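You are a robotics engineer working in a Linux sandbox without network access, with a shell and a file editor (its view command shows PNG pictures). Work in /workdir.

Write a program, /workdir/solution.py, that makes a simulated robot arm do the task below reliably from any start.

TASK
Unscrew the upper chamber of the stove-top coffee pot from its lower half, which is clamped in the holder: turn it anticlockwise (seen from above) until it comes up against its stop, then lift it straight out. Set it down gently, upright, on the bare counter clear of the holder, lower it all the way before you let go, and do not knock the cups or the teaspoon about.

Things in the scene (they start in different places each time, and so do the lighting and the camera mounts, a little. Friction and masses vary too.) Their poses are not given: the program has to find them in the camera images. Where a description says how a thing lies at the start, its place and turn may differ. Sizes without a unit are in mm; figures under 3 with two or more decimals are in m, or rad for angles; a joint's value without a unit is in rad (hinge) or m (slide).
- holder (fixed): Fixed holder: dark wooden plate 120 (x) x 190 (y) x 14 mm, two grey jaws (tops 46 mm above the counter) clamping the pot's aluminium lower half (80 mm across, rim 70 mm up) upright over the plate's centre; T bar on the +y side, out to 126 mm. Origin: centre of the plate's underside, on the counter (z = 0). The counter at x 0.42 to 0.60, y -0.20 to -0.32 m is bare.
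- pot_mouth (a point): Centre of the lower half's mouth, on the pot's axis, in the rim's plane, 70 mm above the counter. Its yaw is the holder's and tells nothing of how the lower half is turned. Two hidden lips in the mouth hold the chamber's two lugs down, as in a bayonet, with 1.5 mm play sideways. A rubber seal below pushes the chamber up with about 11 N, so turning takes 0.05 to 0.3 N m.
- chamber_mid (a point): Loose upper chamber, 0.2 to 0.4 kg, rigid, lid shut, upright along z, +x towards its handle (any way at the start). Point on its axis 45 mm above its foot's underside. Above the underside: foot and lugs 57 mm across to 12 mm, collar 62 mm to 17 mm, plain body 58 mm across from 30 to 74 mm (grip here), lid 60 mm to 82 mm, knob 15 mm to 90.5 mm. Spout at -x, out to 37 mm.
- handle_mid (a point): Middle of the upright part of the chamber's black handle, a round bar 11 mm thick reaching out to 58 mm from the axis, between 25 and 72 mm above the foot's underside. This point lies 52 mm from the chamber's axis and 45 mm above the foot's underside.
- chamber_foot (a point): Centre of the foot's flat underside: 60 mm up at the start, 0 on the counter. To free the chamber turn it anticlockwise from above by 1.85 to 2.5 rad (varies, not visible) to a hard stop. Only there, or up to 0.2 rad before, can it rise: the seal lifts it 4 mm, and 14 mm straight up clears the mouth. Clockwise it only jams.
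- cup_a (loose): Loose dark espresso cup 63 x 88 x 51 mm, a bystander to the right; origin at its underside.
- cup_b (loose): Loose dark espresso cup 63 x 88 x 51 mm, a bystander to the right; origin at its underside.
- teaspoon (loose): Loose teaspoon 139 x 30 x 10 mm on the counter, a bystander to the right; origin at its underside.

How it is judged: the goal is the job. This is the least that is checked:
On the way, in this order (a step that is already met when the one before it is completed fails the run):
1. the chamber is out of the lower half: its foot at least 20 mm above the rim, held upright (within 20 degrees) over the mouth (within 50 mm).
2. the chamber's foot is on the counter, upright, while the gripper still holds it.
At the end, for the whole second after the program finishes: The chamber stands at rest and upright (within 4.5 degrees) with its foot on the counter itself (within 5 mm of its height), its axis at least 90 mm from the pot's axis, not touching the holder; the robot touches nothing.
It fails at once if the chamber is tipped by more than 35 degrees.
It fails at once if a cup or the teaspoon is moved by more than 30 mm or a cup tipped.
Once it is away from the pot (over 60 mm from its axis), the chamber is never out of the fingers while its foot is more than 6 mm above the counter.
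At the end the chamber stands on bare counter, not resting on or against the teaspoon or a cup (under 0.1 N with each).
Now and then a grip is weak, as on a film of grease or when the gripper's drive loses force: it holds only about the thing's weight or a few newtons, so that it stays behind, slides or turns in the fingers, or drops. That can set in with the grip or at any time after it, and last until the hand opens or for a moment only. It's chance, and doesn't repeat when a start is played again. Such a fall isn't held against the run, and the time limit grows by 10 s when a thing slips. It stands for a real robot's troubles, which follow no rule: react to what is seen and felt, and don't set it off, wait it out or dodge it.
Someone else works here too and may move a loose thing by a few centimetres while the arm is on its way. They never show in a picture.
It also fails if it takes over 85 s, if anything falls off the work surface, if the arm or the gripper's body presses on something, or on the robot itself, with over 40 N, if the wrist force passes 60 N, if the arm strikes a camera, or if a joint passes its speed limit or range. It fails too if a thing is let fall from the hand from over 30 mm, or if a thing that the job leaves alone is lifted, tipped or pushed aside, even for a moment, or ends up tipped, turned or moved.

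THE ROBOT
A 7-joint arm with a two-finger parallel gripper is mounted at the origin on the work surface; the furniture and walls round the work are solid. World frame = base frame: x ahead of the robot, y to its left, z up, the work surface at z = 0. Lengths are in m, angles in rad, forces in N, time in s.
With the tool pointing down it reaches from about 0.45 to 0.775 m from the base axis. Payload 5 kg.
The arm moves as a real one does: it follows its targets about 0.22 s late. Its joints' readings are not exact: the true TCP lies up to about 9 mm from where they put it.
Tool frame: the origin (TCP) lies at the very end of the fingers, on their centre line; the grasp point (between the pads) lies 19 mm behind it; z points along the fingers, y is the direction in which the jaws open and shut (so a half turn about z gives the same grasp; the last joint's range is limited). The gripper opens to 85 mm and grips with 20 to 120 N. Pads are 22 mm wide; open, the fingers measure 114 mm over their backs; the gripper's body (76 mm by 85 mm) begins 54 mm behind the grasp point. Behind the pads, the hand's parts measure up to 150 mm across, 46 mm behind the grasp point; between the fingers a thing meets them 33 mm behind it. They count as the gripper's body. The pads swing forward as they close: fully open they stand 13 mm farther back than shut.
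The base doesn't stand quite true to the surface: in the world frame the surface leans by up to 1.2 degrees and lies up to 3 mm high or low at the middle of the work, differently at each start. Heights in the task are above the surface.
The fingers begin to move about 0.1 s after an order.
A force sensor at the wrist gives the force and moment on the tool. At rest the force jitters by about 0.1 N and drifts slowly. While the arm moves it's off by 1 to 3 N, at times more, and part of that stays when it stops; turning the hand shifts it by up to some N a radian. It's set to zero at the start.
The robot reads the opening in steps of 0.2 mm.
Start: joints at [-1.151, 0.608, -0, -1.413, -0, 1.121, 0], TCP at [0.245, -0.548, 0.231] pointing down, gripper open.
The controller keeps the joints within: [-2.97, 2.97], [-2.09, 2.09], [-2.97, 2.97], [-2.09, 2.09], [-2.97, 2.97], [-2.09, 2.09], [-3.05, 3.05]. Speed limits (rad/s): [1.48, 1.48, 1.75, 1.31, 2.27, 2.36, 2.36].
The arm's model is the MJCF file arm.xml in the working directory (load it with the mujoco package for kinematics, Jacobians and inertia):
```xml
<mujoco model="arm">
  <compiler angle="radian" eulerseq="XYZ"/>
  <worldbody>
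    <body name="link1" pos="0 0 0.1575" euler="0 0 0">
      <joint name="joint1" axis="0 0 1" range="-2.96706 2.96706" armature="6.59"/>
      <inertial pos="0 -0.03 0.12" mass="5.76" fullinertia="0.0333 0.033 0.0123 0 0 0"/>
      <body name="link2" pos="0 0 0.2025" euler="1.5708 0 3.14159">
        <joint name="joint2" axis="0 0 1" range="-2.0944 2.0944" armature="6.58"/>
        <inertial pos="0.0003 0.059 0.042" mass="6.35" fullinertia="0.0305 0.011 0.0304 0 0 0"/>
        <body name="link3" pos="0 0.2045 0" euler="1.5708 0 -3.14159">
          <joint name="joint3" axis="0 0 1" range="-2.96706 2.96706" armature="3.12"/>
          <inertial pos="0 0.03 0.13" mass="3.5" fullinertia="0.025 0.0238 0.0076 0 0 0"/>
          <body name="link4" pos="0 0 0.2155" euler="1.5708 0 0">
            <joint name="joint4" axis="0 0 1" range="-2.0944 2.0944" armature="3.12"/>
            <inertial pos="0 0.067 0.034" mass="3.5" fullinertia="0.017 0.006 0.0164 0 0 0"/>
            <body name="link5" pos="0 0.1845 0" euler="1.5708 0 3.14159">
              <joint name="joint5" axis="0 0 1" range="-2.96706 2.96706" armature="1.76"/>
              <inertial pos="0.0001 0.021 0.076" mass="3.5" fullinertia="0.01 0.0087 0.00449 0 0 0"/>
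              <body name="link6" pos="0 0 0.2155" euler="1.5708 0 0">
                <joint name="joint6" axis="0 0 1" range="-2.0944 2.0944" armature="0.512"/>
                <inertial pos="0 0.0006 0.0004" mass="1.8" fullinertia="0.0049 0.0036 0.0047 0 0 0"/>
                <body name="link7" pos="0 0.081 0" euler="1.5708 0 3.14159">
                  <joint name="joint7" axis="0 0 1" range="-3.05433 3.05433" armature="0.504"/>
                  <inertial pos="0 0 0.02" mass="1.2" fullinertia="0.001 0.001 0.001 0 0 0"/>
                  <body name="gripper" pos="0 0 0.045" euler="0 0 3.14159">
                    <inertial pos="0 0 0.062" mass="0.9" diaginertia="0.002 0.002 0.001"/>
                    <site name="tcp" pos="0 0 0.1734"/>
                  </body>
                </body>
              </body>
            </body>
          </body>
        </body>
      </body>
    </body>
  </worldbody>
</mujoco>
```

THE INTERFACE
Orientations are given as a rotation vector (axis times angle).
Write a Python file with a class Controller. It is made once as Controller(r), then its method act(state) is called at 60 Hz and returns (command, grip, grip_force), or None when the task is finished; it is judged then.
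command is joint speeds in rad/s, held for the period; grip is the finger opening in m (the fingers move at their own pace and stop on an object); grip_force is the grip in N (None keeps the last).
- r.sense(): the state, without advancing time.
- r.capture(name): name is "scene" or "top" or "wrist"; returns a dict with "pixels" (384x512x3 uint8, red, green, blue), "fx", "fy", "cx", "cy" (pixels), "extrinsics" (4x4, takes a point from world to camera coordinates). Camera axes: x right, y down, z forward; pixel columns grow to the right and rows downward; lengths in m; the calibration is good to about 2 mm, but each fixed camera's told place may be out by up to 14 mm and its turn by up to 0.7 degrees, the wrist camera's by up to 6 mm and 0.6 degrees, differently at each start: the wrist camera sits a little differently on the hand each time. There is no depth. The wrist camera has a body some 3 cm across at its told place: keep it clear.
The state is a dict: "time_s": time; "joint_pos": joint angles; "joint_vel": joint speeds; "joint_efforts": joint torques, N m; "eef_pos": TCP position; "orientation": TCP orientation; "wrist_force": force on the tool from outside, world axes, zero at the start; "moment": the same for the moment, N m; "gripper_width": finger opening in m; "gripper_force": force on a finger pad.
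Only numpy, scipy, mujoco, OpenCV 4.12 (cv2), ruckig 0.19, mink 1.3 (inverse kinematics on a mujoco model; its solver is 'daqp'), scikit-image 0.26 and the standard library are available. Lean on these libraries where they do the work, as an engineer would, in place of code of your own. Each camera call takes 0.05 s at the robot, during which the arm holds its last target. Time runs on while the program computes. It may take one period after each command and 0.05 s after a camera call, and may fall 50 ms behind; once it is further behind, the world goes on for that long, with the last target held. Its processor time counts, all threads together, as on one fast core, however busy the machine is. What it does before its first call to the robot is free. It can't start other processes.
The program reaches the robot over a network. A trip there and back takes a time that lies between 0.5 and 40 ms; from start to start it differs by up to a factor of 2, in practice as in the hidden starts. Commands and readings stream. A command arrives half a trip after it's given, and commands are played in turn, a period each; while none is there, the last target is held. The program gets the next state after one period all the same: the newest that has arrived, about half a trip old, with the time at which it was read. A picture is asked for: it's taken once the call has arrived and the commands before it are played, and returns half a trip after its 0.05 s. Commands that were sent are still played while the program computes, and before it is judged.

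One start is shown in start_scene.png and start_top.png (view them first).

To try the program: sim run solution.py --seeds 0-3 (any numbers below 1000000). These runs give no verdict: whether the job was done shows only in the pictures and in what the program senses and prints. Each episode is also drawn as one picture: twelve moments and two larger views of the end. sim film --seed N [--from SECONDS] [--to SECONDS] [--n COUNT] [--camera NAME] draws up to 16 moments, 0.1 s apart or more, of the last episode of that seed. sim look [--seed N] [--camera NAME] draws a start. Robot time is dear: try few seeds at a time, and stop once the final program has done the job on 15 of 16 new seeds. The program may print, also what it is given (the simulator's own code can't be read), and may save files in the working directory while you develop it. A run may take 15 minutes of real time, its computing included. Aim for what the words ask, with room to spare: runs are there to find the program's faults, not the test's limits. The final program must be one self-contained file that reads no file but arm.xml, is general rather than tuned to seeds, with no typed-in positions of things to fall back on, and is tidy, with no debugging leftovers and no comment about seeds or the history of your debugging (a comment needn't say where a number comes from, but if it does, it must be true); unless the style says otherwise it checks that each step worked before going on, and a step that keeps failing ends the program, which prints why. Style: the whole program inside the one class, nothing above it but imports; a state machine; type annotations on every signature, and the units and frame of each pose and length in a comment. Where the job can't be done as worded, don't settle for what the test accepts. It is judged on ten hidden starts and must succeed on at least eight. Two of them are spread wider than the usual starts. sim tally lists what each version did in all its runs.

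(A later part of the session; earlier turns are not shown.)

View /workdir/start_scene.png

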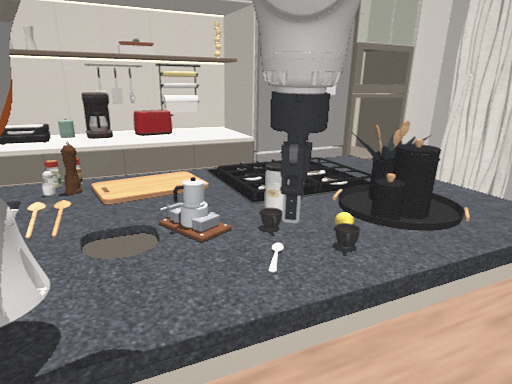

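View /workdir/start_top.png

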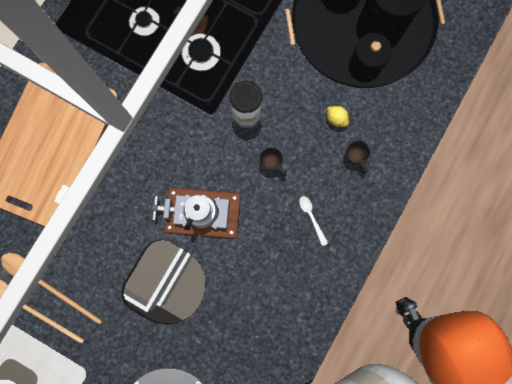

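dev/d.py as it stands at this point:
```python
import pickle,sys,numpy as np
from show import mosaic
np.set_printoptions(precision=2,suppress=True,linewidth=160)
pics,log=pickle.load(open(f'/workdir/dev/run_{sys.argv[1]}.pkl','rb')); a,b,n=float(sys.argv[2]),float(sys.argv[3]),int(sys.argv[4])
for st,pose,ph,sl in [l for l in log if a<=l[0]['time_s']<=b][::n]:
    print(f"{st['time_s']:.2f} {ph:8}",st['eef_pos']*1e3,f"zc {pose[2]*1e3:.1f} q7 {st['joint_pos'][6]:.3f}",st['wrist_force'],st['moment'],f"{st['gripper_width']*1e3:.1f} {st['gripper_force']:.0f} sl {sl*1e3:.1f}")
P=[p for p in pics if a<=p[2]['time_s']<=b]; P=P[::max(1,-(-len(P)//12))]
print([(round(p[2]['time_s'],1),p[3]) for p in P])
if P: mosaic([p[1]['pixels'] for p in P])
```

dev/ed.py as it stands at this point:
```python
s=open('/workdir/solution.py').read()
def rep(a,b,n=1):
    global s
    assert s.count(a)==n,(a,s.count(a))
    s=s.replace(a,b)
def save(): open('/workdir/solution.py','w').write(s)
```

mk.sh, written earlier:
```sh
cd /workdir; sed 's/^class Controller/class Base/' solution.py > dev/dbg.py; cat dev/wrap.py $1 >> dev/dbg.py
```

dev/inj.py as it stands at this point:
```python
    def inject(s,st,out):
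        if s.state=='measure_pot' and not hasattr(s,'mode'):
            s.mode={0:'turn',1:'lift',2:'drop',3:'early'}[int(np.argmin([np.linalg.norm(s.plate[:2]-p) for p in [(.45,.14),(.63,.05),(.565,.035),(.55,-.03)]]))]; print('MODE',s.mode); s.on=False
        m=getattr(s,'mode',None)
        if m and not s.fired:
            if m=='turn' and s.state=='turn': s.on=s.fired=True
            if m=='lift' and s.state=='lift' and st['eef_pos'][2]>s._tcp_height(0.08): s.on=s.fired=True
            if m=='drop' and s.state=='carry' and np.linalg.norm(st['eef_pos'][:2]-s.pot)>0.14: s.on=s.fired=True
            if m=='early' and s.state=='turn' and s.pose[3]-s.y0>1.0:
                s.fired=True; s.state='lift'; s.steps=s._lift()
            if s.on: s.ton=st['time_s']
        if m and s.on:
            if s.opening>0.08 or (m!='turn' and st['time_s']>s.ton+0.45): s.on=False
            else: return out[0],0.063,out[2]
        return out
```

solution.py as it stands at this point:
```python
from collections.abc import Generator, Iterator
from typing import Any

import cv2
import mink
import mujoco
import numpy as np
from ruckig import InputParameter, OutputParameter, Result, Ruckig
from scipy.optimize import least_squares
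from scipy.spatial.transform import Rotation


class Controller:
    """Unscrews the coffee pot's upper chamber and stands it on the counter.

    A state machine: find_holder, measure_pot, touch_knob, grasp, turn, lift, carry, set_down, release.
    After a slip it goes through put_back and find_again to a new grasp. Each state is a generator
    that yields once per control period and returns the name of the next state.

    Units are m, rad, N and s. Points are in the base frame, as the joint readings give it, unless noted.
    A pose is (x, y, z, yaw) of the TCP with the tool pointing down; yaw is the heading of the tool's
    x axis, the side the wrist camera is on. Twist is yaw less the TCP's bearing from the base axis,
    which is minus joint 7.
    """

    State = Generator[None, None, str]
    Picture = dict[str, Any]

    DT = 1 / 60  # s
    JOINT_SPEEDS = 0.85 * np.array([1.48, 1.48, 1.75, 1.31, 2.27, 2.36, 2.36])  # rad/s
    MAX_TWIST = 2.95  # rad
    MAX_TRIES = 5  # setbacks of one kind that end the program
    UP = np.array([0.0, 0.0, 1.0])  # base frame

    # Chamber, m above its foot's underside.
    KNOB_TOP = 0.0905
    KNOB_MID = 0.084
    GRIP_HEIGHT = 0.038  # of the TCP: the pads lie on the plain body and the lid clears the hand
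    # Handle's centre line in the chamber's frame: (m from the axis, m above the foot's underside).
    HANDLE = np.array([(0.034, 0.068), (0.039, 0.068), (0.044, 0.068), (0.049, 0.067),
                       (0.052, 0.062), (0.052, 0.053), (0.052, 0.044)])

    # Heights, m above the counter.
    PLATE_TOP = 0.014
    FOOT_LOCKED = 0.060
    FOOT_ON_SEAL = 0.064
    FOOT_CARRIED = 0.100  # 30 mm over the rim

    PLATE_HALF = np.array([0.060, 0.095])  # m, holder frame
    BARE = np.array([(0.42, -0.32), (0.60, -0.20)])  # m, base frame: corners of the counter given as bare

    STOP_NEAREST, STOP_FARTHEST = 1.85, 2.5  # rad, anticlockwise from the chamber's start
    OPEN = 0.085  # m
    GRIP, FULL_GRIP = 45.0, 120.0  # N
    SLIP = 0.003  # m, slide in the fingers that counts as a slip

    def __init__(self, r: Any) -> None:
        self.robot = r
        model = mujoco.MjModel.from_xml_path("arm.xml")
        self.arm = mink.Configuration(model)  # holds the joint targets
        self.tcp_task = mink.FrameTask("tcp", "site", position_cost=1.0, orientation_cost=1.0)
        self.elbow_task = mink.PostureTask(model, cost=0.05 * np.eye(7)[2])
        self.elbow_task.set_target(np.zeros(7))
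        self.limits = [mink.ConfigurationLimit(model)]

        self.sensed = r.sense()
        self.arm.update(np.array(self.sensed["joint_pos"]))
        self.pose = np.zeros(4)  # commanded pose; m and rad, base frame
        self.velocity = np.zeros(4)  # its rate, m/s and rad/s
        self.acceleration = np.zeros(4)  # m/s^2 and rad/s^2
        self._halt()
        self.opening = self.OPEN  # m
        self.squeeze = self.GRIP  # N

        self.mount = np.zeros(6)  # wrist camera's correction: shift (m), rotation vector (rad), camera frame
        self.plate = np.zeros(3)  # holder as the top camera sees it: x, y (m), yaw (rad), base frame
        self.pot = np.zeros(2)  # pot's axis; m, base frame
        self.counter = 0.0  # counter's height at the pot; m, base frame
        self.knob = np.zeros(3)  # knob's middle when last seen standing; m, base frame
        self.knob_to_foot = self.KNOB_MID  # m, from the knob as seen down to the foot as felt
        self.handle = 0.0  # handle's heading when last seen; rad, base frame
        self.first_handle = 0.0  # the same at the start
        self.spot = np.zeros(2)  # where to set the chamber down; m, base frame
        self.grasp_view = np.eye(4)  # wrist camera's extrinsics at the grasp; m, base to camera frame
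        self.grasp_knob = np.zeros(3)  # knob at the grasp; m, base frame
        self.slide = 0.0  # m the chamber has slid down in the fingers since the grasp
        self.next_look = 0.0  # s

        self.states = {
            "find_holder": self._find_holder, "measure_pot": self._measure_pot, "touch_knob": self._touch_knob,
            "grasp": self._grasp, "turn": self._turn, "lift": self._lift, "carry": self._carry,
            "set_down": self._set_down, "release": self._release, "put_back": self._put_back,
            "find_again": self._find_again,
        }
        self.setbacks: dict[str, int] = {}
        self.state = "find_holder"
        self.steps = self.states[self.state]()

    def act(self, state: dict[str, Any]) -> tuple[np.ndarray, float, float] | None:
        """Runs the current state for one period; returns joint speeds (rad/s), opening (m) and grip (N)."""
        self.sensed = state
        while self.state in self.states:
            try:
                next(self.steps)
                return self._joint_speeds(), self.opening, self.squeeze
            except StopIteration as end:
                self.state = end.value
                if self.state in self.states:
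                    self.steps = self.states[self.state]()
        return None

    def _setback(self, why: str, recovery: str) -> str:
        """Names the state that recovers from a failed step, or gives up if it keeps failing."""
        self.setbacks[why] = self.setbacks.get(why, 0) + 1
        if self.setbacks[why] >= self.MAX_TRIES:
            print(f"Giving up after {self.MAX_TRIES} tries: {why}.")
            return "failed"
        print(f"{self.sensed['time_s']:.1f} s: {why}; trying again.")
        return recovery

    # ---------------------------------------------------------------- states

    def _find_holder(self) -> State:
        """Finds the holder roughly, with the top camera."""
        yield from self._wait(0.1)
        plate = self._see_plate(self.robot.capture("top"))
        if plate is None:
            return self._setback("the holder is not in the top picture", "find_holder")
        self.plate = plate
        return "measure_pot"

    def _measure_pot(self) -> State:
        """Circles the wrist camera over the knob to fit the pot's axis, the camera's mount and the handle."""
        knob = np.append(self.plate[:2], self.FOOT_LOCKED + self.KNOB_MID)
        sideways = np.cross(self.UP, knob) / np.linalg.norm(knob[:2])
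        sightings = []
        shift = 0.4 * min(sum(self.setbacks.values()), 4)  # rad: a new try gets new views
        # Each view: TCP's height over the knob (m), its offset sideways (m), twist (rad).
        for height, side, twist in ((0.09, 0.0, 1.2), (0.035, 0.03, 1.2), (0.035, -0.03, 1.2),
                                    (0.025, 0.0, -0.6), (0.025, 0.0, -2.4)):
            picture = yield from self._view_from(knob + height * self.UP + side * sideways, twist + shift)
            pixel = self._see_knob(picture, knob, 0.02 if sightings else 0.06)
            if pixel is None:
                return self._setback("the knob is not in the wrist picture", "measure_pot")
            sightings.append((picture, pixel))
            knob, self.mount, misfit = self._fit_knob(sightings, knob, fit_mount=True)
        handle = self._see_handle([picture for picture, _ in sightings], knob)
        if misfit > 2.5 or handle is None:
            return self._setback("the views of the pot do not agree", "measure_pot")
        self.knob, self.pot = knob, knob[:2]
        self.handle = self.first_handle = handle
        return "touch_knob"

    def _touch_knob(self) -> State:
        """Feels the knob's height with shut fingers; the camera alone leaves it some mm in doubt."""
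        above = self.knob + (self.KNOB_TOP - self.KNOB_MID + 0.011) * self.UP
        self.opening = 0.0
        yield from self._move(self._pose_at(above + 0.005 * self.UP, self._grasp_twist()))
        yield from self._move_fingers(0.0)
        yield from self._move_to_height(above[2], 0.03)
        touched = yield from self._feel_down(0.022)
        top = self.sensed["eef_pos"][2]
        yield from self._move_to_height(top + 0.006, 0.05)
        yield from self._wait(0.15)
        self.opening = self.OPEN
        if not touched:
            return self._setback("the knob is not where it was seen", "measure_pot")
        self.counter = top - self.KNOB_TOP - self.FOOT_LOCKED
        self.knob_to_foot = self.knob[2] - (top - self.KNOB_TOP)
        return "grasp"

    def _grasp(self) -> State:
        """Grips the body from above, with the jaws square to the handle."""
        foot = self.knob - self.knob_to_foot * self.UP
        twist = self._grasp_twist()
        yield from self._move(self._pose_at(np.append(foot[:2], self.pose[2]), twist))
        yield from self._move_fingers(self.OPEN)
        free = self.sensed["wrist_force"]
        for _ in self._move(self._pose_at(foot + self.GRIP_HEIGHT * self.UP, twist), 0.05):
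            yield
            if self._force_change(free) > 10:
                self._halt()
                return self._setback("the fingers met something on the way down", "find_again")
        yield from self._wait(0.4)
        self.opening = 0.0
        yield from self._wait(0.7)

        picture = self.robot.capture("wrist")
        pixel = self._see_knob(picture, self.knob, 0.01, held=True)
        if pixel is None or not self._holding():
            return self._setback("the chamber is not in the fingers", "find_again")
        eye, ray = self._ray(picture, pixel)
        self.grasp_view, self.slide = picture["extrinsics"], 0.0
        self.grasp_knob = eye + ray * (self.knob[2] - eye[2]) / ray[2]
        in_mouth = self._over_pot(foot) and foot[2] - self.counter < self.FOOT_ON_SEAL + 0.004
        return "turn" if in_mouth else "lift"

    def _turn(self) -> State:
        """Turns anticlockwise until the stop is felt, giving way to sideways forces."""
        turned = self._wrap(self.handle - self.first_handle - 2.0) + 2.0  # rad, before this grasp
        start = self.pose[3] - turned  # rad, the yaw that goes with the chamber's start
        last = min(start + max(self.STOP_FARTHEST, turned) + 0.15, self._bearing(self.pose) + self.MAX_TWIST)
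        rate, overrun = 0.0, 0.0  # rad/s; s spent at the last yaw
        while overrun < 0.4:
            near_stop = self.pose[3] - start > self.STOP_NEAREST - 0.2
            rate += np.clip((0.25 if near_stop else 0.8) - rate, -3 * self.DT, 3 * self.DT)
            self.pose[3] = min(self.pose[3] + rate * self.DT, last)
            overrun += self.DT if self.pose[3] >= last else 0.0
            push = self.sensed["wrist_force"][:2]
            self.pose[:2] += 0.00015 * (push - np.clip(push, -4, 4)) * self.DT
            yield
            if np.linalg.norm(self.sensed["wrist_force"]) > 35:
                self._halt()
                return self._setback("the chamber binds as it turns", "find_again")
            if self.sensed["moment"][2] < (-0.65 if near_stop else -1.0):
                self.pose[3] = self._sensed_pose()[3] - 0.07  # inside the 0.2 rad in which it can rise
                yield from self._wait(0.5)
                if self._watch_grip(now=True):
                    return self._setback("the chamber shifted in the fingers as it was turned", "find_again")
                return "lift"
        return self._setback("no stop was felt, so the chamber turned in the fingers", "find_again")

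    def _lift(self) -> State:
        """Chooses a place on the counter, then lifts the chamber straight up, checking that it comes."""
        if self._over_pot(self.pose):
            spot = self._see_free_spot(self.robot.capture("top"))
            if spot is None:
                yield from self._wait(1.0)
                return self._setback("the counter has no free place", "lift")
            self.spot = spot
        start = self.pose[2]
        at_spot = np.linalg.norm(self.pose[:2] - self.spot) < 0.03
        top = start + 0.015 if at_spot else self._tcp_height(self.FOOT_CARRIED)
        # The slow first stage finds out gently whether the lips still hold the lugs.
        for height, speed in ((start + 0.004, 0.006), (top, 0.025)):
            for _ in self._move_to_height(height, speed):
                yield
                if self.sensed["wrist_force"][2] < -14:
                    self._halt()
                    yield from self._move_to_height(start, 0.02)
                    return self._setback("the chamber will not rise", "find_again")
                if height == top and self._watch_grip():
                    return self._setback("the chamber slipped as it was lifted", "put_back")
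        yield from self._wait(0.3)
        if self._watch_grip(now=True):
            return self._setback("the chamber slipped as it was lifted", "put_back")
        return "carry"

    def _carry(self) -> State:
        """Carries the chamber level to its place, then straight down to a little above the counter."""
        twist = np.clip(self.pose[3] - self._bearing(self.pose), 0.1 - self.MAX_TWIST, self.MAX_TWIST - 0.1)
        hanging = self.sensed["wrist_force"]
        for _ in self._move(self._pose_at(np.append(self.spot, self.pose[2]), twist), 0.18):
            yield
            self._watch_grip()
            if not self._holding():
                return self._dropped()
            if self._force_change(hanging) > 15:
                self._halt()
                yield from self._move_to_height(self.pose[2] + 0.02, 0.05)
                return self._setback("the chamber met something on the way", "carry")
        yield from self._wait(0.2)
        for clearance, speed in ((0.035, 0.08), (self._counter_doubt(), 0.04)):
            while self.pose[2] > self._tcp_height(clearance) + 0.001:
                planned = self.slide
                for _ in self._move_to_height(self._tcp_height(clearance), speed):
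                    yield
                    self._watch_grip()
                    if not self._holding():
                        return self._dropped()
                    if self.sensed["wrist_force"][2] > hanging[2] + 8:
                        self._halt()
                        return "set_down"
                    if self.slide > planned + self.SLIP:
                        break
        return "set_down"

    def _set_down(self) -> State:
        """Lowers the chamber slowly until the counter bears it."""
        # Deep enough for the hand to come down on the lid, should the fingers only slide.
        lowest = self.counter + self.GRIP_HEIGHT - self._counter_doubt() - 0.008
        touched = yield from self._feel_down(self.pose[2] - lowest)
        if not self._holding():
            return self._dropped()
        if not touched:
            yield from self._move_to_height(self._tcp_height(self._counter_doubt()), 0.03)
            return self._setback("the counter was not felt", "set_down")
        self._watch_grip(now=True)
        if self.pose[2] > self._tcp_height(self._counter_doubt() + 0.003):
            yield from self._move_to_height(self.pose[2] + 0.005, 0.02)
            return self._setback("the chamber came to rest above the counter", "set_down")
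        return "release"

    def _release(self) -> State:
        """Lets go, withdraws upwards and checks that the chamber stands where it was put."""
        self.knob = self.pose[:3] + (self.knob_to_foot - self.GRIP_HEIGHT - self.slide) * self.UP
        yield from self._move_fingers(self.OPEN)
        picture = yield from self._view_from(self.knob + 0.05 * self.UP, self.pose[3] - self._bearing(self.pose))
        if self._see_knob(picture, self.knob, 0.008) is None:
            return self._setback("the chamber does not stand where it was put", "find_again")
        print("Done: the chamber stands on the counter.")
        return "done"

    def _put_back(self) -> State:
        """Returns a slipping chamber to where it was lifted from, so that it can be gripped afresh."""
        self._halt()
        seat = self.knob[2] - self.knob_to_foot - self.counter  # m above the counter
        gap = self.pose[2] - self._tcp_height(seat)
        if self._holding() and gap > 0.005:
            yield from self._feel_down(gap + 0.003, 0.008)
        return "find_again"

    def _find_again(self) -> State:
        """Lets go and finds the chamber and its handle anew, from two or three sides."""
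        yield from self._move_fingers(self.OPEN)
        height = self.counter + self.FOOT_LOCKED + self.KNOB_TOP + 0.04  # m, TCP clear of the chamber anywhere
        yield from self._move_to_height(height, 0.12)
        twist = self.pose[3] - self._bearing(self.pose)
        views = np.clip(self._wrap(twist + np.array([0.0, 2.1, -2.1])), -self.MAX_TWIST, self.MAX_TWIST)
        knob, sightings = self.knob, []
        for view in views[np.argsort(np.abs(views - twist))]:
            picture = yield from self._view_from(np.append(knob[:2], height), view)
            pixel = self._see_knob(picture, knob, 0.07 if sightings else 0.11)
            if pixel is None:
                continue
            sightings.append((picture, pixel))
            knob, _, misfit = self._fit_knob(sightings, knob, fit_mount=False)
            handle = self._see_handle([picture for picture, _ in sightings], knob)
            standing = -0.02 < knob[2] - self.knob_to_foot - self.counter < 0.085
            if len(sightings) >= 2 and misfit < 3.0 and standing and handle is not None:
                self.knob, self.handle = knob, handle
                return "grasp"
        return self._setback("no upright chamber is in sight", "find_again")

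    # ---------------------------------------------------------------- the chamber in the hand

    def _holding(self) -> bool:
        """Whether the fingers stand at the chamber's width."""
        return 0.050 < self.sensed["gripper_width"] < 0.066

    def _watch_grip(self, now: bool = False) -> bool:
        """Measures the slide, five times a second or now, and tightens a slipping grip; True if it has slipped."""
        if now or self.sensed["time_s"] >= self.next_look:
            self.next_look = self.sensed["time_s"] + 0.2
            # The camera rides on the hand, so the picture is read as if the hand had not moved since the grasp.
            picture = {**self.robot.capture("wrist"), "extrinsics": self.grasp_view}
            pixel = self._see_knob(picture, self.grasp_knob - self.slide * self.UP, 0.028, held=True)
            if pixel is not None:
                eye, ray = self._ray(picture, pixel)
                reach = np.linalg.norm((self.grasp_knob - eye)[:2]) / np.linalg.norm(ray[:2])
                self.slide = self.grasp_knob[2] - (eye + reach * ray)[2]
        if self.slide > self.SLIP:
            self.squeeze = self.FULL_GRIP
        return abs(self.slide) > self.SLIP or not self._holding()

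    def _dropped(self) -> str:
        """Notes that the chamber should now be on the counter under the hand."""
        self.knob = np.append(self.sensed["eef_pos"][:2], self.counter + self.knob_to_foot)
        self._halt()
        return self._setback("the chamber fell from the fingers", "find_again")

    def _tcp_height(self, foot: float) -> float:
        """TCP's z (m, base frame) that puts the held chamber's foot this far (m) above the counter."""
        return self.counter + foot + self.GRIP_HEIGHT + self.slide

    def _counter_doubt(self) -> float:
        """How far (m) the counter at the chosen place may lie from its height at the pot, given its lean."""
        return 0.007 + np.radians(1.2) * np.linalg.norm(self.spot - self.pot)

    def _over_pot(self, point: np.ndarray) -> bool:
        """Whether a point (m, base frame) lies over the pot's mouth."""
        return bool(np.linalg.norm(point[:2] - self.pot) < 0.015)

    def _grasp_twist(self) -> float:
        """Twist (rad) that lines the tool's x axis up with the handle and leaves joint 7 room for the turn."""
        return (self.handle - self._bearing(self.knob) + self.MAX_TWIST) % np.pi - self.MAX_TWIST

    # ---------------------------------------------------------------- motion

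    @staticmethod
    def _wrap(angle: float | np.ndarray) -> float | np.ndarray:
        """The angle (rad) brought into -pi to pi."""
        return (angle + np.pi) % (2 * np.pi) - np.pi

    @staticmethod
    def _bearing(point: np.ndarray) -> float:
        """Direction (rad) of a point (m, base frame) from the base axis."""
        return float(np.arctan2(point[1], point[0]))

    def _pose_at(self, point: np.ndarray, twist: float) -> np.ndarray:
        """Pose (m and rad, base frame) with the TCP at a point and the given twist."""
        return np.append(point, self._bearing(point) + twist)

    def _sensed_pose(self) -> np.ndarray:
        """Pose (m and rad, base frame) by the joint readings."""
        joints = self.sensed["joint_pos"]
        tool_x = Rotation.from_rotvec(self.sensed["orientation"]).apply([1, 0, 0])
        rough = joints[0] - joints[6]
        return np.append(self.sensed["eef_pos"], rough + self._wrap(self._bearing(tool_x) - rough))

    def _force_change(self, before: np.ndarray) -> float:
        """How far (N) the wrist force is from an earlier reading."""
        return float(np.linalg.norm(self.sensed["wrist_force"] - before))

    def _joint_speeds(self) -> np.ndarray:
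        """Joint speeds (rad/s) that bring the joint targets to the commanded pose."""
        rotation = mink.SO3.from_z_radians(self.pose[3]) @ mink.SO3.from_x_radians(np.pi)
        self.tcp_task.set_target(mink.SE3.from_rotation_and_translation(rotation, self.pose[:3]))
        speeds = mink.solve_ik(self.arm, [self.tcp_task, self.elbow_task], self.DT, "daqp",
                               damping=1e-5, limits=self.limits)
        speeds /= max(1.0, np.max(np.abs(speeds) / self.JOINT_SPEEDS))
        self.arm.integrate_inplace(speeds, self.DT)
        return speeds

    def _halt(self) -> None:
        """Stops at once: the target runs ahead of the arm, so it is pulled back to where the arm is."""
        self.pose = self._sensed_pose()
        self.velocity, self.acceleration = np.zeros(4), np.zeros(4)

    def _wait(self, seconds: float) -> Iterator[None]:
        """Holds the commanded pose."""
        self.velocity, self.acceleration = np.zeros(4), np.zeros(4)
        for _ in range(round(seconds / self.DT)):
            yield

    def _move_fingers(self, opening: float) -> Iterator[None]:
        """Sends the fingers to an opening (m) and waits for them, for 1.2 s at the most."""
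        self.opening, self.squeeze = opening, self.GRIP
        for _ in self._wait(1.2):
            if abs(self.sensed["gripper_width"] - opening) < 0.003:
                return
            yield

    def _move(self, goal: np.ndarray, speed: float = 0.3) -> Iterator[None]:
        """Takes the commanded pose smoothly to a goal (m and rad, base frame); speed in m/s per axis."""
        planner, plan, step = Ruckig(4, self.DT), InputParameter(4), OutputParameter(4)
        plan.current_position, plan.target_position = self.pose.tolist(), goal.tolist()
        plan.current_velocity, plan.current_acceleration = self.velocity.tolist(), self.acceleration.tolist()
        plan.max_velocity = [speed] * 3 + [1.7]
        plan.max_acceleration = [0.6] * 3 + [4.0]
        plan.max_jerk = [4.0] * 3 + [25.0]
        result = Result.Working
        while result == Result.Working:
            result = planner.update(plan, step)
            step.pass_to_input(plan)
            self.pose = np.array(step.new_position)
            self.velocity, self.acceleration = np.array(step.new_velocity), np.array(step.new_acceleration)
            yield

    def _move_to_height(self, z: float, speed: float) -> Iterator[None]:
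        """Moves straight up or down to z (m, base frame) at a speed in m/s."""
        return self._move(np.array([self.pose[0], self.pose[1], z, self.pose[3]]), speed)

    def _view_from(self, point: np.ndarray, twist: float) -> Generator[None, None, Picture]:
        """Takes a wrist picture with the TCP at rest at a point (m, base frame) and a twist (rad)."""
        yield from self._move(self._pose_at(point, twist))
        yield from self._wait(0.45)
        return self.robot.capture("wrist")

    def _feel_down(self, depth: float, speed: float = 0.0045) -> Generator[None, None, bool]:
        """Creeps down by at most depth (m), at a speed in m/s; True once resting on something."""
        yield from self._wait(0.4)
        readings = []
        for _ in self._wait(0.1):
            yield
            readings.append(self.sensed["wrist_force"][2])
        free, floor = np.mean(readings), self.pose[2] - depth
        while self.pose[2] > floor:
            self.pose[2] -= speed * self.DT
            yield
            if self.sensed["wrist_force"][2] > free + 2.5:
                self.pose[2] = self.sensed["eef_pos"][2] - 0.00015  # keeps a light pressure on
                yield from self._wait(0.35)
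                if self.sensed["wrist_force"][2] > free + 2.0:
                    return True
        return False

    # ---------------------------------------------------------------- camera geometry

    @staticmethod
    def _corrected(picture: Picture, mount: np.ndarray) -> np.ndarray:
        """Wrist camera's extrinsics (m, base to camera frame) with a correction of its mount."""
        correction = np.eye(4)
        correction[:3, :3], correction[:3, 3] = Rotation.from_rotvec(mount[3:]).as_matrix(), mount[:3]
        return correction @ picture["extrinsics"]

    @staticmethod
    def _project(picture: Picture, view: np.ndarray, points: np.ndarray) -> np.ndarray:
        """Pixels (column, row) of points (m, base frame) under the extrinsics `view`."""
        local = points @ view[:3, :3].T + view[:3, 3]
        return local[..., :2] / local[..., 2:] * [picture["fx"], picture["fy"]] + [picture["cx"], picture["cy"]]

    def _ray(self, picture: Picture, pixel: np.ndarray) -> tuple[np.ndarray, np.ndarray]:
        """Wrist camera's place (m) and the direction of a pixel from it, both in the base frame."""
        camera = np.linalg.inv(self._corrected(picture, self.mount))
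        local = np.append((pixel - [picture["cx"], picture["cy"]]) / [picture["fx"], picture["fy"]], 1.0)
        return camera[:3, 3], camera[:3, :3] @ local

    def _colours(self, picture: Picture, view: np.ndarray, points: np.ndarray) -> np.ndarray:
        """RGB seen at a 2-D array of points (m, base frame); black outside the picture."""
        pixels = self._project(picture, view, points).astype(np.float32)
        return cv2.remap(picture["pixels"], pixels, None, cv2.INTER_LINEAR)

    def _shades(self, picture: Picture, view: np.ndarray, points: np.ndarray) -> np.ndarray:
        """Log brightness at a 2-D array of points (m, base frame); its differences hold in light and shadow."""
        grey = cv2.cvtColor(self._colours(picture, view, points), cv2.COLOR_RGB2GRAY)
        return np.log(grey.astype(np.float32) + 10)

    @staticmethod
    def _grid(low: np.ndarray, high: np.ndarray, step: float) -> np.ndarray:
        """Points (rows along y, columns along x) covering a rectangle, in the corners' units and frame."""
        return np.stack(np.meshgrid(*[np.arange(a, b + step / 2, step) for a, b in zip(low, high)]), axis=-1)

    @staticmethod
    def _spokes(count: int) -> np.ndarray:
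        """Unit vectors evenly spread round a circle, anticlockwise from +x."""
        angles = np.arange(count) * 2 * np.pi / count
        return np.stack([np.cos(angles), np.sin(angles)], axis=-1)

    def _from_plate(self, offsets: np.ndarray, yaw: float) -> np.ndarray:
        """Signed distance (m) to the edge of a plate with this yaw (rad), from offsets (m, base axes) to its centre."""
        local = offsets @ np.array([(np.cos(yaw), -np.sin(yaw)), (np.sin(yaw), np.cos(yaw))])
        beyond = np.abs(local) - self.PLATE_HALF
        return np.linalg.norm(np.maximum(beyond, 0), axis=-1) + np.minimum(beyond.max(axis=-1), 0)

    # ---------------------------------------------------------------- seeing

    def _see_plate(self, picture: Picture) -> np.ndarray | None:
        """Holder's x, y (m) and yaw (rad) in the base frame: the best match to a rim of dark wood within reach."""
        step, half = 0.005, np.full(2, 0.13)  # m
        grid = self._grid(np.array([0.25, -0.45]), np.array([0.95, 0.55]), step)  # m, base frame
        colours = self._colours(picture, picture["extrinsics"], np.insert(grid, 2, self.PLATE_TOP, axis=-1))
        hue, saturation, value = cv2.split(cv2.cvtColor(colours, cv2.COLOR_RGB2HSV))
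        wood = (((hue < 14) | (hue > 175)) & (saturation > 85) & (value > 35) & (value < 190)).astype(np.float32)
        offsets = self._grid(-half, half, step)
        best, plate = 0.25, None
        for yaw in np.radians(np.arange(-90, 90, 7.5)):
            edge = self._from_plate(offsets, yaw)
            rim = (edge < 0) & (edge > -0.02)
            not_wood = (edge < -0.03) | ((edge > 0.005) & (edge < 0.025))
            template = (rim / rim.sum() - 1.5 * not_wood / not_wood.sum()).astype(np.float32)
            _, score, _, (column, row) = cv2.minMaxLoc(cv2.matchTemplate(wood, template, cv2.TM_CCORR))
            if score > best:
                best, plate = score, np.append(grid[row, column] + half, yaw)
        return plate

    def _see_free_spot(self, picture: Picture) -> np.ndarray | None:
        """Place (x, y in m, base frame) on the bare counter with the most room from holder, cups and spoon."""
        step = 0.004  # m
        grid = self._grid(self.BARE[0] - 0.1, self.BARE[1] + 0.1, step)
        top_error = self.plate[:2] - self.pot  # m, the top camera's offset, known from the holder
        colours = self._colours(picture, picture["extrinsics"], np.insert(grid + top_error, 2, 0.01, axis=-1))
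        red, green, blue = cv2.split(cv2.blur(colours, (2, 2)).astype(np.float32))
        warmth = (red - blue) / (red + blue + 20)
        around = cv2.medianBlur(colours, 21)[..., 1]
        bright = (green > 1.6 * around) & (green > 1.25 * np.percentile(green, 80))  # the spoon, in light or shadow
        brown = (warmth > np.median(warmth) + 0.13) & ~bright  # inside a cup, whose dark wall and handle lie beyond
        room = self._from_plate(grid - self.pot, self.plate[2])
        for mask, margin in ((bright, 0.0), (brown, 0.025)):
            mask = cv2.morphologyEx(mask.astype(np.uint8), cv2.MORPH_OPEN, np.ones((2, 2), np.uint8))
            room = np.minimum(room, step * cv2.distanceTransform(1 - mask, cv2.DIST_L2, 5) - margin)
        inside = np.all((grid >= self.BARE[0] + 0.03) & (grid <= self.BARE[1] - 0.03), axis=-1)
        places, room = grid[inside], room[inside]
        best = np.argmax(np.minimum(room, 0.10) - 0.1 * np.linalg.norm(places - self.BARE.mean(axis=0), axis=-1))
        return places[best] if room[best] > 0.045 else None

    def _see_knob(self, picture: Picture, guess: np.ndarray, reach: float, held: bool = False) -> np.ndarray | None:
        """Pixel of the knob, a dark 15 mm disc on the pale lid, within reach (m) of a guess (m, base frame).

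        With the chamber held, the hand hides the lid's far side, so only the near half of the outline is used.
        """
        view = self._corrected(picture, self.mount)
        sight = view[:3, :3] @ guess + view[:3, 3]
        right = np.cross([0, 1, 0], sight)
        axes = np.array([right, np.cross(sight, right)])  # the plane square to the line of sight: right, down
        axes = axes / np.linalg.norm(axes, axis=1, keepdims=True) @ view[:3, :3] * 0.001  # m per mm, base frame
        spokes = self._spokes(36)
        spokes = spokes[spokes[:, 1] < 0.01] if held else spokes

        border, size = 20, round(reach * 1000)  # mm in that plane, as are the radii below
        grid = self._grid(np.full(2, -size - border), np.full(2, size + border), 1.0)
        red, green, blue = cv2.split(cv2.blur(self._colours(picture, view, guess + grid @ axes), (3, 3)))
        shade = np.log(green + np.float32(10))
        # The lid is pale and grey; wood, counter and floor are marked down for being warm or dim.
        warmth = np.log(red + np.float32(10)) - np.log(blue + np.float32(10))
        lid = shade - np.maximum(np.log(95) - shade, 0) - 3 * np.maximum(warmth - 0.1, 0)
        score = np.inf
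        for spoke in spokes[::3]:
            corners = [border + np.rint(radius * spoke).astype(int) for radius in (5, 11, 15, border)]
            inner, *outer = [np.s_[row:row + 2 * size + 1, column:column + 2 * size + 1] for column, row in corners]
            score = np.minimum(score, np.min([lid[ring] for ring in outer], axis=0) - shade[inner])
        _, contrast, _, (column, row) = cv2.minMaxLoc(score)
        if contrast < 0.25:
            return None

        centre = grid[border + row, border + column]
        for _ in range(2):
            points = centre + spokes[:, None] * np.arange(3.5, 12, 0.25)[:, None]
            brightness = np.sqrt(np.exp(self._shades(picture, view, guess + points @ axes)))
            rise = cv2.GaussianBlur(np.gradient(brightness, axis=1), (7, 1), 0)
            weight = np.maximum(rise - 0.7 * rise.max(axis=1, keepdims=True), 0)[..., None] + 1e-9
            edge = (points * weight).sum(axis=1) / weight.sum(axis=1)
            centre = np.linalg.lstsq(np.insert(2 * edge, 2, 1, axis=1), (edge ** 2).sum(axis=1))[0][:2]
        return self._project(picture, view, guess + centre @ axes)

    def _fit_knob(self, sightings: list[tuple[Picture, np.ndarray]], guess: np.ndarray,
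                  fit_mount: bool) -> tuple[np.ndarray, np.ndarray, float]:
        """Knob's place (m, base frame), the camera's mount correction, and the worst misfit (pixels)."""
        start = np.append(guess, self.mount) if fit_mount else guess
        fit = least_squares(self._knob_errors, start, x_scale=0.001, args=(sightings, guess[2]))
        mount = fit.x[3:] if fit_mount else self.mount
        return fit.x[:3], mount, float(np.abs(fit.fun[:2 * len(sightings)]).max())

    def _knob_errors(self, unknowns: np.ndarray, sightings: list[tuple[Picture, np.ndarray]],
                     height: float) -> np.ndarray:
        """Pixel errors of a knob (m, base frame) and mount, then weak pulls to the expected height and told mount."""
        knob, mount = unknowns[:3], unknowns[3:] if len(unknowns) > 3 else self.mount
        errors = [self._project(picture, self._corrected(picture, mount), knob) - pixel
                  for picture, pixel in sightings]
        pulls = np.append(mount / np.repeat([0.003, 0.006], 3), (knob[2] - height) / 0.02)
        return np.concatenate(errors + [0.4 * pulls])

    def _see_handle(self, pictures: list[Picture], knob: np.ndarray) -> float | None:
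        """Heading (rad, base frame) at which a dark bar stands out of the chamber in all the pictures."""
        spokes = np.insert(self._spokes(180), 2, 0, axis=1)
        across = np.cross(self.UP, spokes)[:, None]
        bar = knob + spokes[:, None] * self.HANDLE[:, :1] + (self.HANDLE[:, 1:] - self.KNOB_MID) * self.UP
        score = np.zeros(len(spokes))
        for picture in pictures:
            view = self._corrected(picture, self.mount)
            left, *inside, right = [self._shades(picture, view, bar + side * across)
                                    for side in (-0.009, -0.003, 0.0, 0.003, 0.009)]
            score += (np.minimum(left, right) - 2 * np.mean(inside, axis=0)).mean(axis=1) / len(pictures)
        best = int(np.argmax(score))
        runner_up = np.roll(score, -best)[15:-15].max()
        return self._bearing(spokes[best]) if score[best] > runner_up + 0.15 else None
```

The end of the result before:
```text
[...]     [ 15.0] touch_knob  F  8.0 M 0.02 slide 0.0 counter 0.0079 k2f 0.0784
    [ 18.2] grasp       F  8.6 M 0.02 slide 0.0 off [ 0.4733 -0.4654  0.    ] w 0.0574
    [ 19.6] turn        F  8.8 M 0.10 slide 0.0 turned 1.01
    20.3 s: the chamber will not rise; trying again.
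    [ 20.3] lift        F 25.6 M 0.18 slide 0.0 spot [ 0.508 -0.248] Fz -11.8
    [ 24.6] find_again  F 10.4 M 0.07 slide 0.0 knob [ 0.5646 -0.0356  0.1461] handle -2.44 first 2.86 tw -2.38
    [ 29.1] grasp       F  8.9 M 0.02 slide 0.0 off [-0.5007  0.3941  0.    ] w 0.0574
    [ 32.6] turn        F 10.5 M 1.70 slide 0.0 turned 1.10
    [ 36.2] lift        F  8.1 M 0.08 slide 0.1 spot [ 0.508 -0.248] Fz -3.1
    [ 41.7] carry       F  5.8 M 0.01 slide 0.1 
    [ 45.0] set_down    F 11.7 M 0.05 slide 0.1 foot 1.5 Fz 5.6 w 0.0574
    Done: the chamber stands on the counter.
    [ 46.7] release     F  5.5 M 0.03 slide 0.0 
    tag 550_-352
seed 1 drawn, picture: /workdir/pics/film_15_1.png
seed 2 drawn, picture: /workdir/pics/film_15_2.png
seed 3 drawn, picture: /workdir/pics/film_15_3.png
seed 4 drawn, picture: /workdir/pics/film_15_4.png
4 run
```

```bash
cd /workdir; python dev/d.py 565_452 29.8 40 6 | head -24; sim film --seed 3 --from 30 --to 31.5 --n 16
```

View /workdir/dev/m.png

```text
29.88 carry    [545.78 -64.47 142.74] zc 142.9 q7 -2.159 [ 0.62 -1.1  -3.7 ] [-0.01 -0.04 -0.01] 57.4 49 sl 0.3
29.98 carry    [543.74 -76.2  142.74] zc 142.9 q7 -2.162 [-0.34 -0.47 -2.78] [ 0.04 -0.04 -0.  ] 57.4 49 sl 0.3
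30.13 carry    [540.43 -95.77 142.74] zc 142.9 q7 -2.167 [ 0.84 -0.77 -3.5 ] [-0.05 -0.02  0.  ] 57.4 49 sl 0.3
30.30 carry    [ 536.9  -116.91  142.82] zc 142.9 q7 -2.173 [-1.32 -2.19 -0.12] [-0.04 -0.01  0.  ] 62.9 0 sl 0.3
30.40 carry    [ 534.88 -128.69  142.85] zc 142.9 q7 -2.176 [-0.63 -1.02  0.49] [ 0.03 -0.01  0.01] 63.1 0 sl 0.3
30.57 carry    [ 531.35 -149.33  142.85] zc 142.9 q7 -2.181 [ 0.61 -0.85 -0.22] [ 0.   -0.01  0.  ] 63.1 0 sl 0.3
30.73 carry    [ 527.89 -169.78  142.88] zc 142.9 q7 -2.186 [ 0.24 -2.28  0.53] [-0.07 -0.   -0.  ] 59.5 0 sl 0.3
30.90 find_again [ 524.49 -189.67  142.86] zc 142.9 q7 -2.190 [ 0.35 -1.29 -0.47] [-0.04 -0.01 -0.  ] 34.8 0 sl 0.3
31.00 find_again [ 523.35 -196.08  142.85] zc 142.9 q7 -2.191 [-0.53 -4.06 -0.05] [-0.22  0.04 -0.  ] 23.6 0 sl 0.3
31.10 find_again [ 524.89 -187.49  142.84] zc 142.9 q7 -2.189 [0.51 0.28 0.01] [ 0.05 -0.02  0.  ] 38.0 0 sl 0.3
31.20 find_again [ 525.91 -181.6   142.86] zc 142.9 q7 -2.188 [-0.46  1.15  0.43] [ 0.04 -0.02  0.  ] 52.8 0 sl 0.3
31.30 find_again [ 526.34 -178.91  142.86] zc 142.9 q7 -2.188 [ 0.13  0.26 -0.03] [ 0.02 -0.01  0.01] 67.5 0 sl 0.3
31.40 find_again [ 526.5  -177.78  142.86] zc 142.9 q7 -2.187 [-0.21  0.14 -0.02] [ 0.   -0.01  0.  ] 80.9 0 sl 0.3
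31.50 find_again [ 526.57 -177.32  142.87] zc 143.5 q7 -2.187 [-0.11  0.13 -0.03] [-0.   -0.02  0.01] 84.9 0 sl 0.3
31.60 find_again [ 526.55 -177.12  142.96] zc 148.1 q7 -2.187 [-0.19 -0.18 -0.21] [-0.   -0.01 -0.01] 84.9 0 sl 0.3
31.70 find_again [ 526.55 -177.03  144.11] zc 157.9 q7 -2.187 [-0.05 -0.01 -0.68] [-0.   -0.01  0.  ] 84.9 0 sl 0.3
31.80 find_again [ 526.52 -177.01  148.26] zc 169.9 q7 -2.187 [-0.63  0.   -1.23] [ 0.   -0.01  0.01] 84.9 0 sl 0.3
31.90 find_again [ 526.58 -177.01  156.01] zc 181.7 q7 -2.187 [ 0.03  0.27 -1.82] [ 0.01 -0.02 -0.  ] 84.9 0 sl 0.3
32.00 find_again [ 526.68 -177.03  166.12] zc 190.8 q7 -2.187 [-0.6  -0.43 -0.66] [ 0.   -0.01  0.01] 84.9 0 sl 0.3
32.10 find_again [ 526.76 -177.07  176.72] zc 194.5 q7 -2.187 [-0.41 -1.11  0.04] [-0.   -0.01  0.  ] 84.9 0 sl 0.3
32.20 find_again [ 526.79 -177.09  185.46] zc 194.9 q7 -2.187 [-1.01 -0.09  0.36] [ 0.01 -0.01  0.  ] 84.9 0 sl 0.3
32.30 find_again [ 526.77 -177.05  190.71] zc 194.9 q7 -2.187 [0.2  0.07 0.75] [ 0.   -0.01 -0.  ] 84.9 0 sl 0.3
32.40 find_again [ 526.7  -177.04  193.18] zc 194.9 q7 -2.187 [-0.4  -0.43  0.1 ] [ 0.01 -0.01 -0.01] 84.9 0 sl 0.3
32.50 find_again [ 526.65 -177.02  194.21] zc 194.9 q7 -2.187 [-0.17 -0.51 -0.2 ] [ 0.   -0.01  0.  ] 84.9 0 sl 0.3
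picture: /workdir/pics/part_0_3.png
Exception ignored on flushing sys.stdout:
BrokenPipeError: [Errno 32] Broken pipe
```

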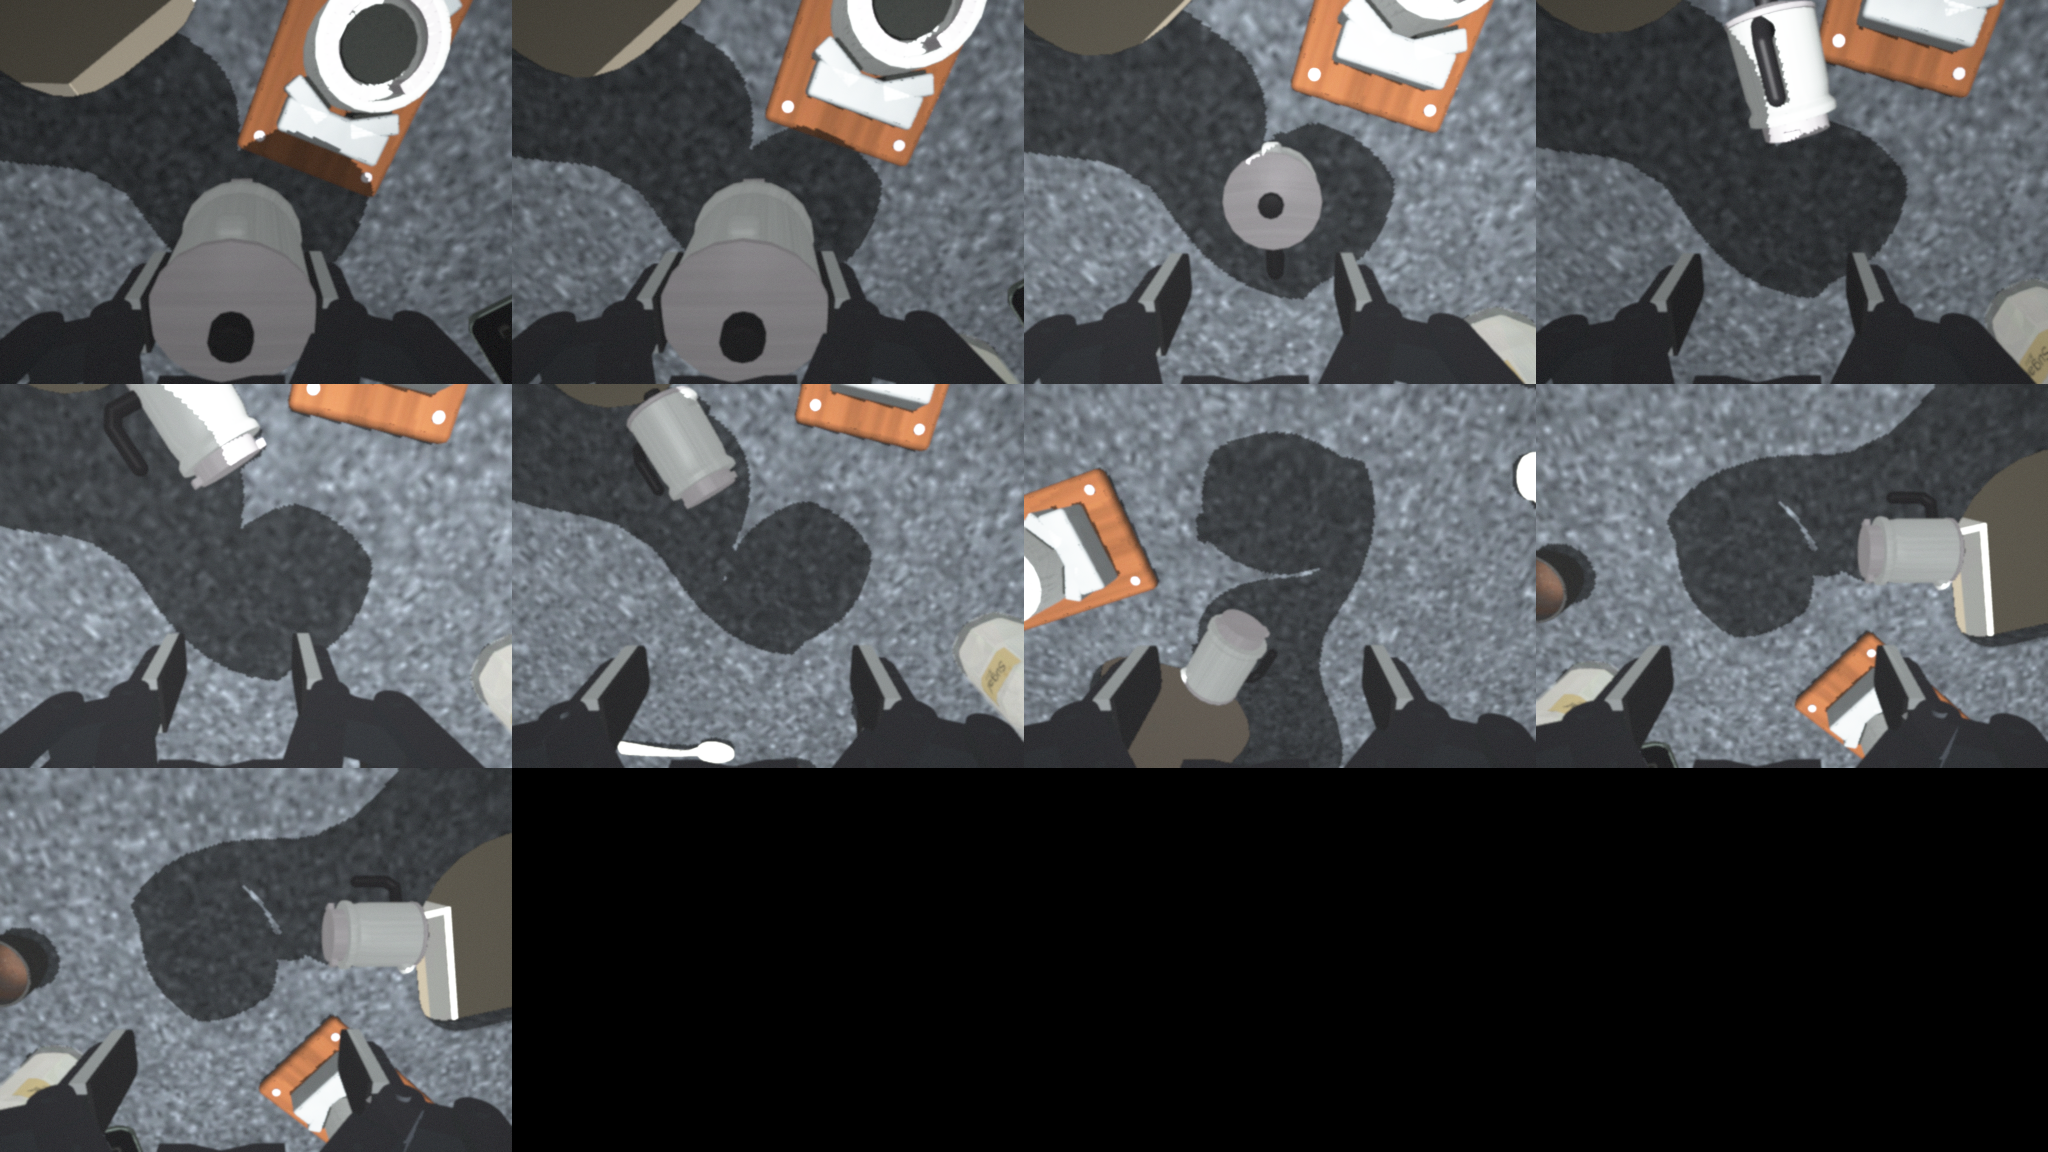

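```bash
cd /workdir; cat > dev/e2.py <<'E'
from ed import *
rep("twist), 0.18):","twist), 0.25):")
rep('''"carry")
        yield from self._wait(0.2)
''','''"carry")
''')
rep("((0.035, 0.08),","((0.035, 0.1),")
rep("(top, 0.025))","(top, 0.03))")
save()
E
cd dev; python e2.py; cd ..
cat > dev/inj.py <<'E'
    def inject(s,st,out):
        if s.state=='measure_pot' and not hasattr(s,'mode'):
            s.mode={0:'low',1:'moment'}[int(np.argmin([np.linalg.norm(s.plate[:2]-p) for p in [(.67,-.045),(.51,-.015)]]))]; print('MODE',s.mode); s.on=False
        m=getattr(s,'mode',None)
        if m and not s.fired:
            if s.state=='carry' and st['eef_pos'][2]<s._tcp_height(0.03): s.on=s.fired=True; s.ton=st['time_s']
        if m and s.on:
            if s.opening>0.08 or (m=='moment' and st['time_s']>s.ton+0.1): s.on=False
            else: return out[0],0.063 if m=='moment' else 0.075,out[2]
        return out
E
sh dev/mk.sh dev/inj.py; sim run dev/dbg.py --seeds 5-6
```

```text
seed 5: ran (52.15 s)
  peaks (forces smoothed over 0.04 s; joint_speed as a share of its limit): {'wrist_N': 13.02, 'joint_speed': 0.73}
  printed:
    [  0.1] find_holder F  0.2 M 0.01 slide 0.0 
    MODE low
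    [  9.9] measure_pot F  5.1 M 0.04 slide 0.0 knob [ 0.674  -0.046   0.1484] handle 2.51 first 2.51 tw -0.56
    [ 15.2] touch_knob  F  7.5 M 0.02 slide 0.0 counter 0.0086 k2f 0.0798
    [ 18.4] grasp       F  9.5 M 0.03 slide 0.0 off [-0.0163 -0.3404  0.    ] w 0.0576
    [ 23.7] turn        F 10.6 M 1.64 slide 0.0 turned 2.22
    [ 27.1] lift        F  8.0 M 0.10 slide 0.0 spot [ 0.508 -0.26 ] Fz -3.3
    31.8 s: the chamber fell from the fingers; trying again.
    [ 31.8] carry       F  6.8 M 0.04 slide 0.0 
    [ 36.2] find_again  F  8.9 M 0.05 slide 0.0 knob [ 0.5038 -0.2564  0.0825] handle -1.75 first 2.51 tw -1.27
    [ 41.9] grasp       F 36.1 M 0.04 slide 0.0 off [0.2307 1.824  0.    ] w 0.0576
    [ 44.0] lift        F 12.4 M 0.02 slide 0.2 spot [ 0.508 -0.26 ] Fz -3.1
    [ 44.5] carry       F  3.4 M 0.02 slide 0.1 
    [ 48.8] set_down    F 13.5 M 0.02 slide 0.1 foot -5.7 Fz 5.6 w 0.0574
    Done: the chamber stands on the counter.
    [ 50.6] release     F  5.0 M 0.02 slide 0.1 
    tag 670_-460
seed 6: stopped at 30.99 s: the force at the wrist passed 60 N (30.99 s)
  peaks (forces smoothed over 0.04 s; joint_speed as a share of its limit): {'wrist_N': 60.98, 'joint_speed': 0.73}
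  printed:
    [  0.1] find_holder F  0.2 M 0.01 slide 0.0 
    MODE moment
    [  9.9] measure_pot F  5.1 M 0.04 slide 0.0 knob [ 0.517  -0.0131  0.1559] handle -2.51 first -2.51 tw -2.49
    [ 15.7] touch_knob  F  7.7 M 0.02 slide 0.0 counter 0.0090 k2f 0.0869
    [ 18.9] grasp       F  9.7 M 0.03 slide 0.0 off [-0.6487  0.4109  0.    ] w 0.0574
    [ 23.0] turn        F  9.1 M 1.51 slide 0.0 turned 1.91
    [ 26.3] lift        F  7.7 M 0.10 slide 0.1 spot [ 0.508 -0.26 ] Fz -3.3
    [ 30.9] carry       F 12.8 M 0.02 slide 21.4 
seed 5 drawn, picture: /workdir/pics/film_17_5.png
seed 6 drawn, picture: /workdir/pics/film_17_6.png
2 run
```

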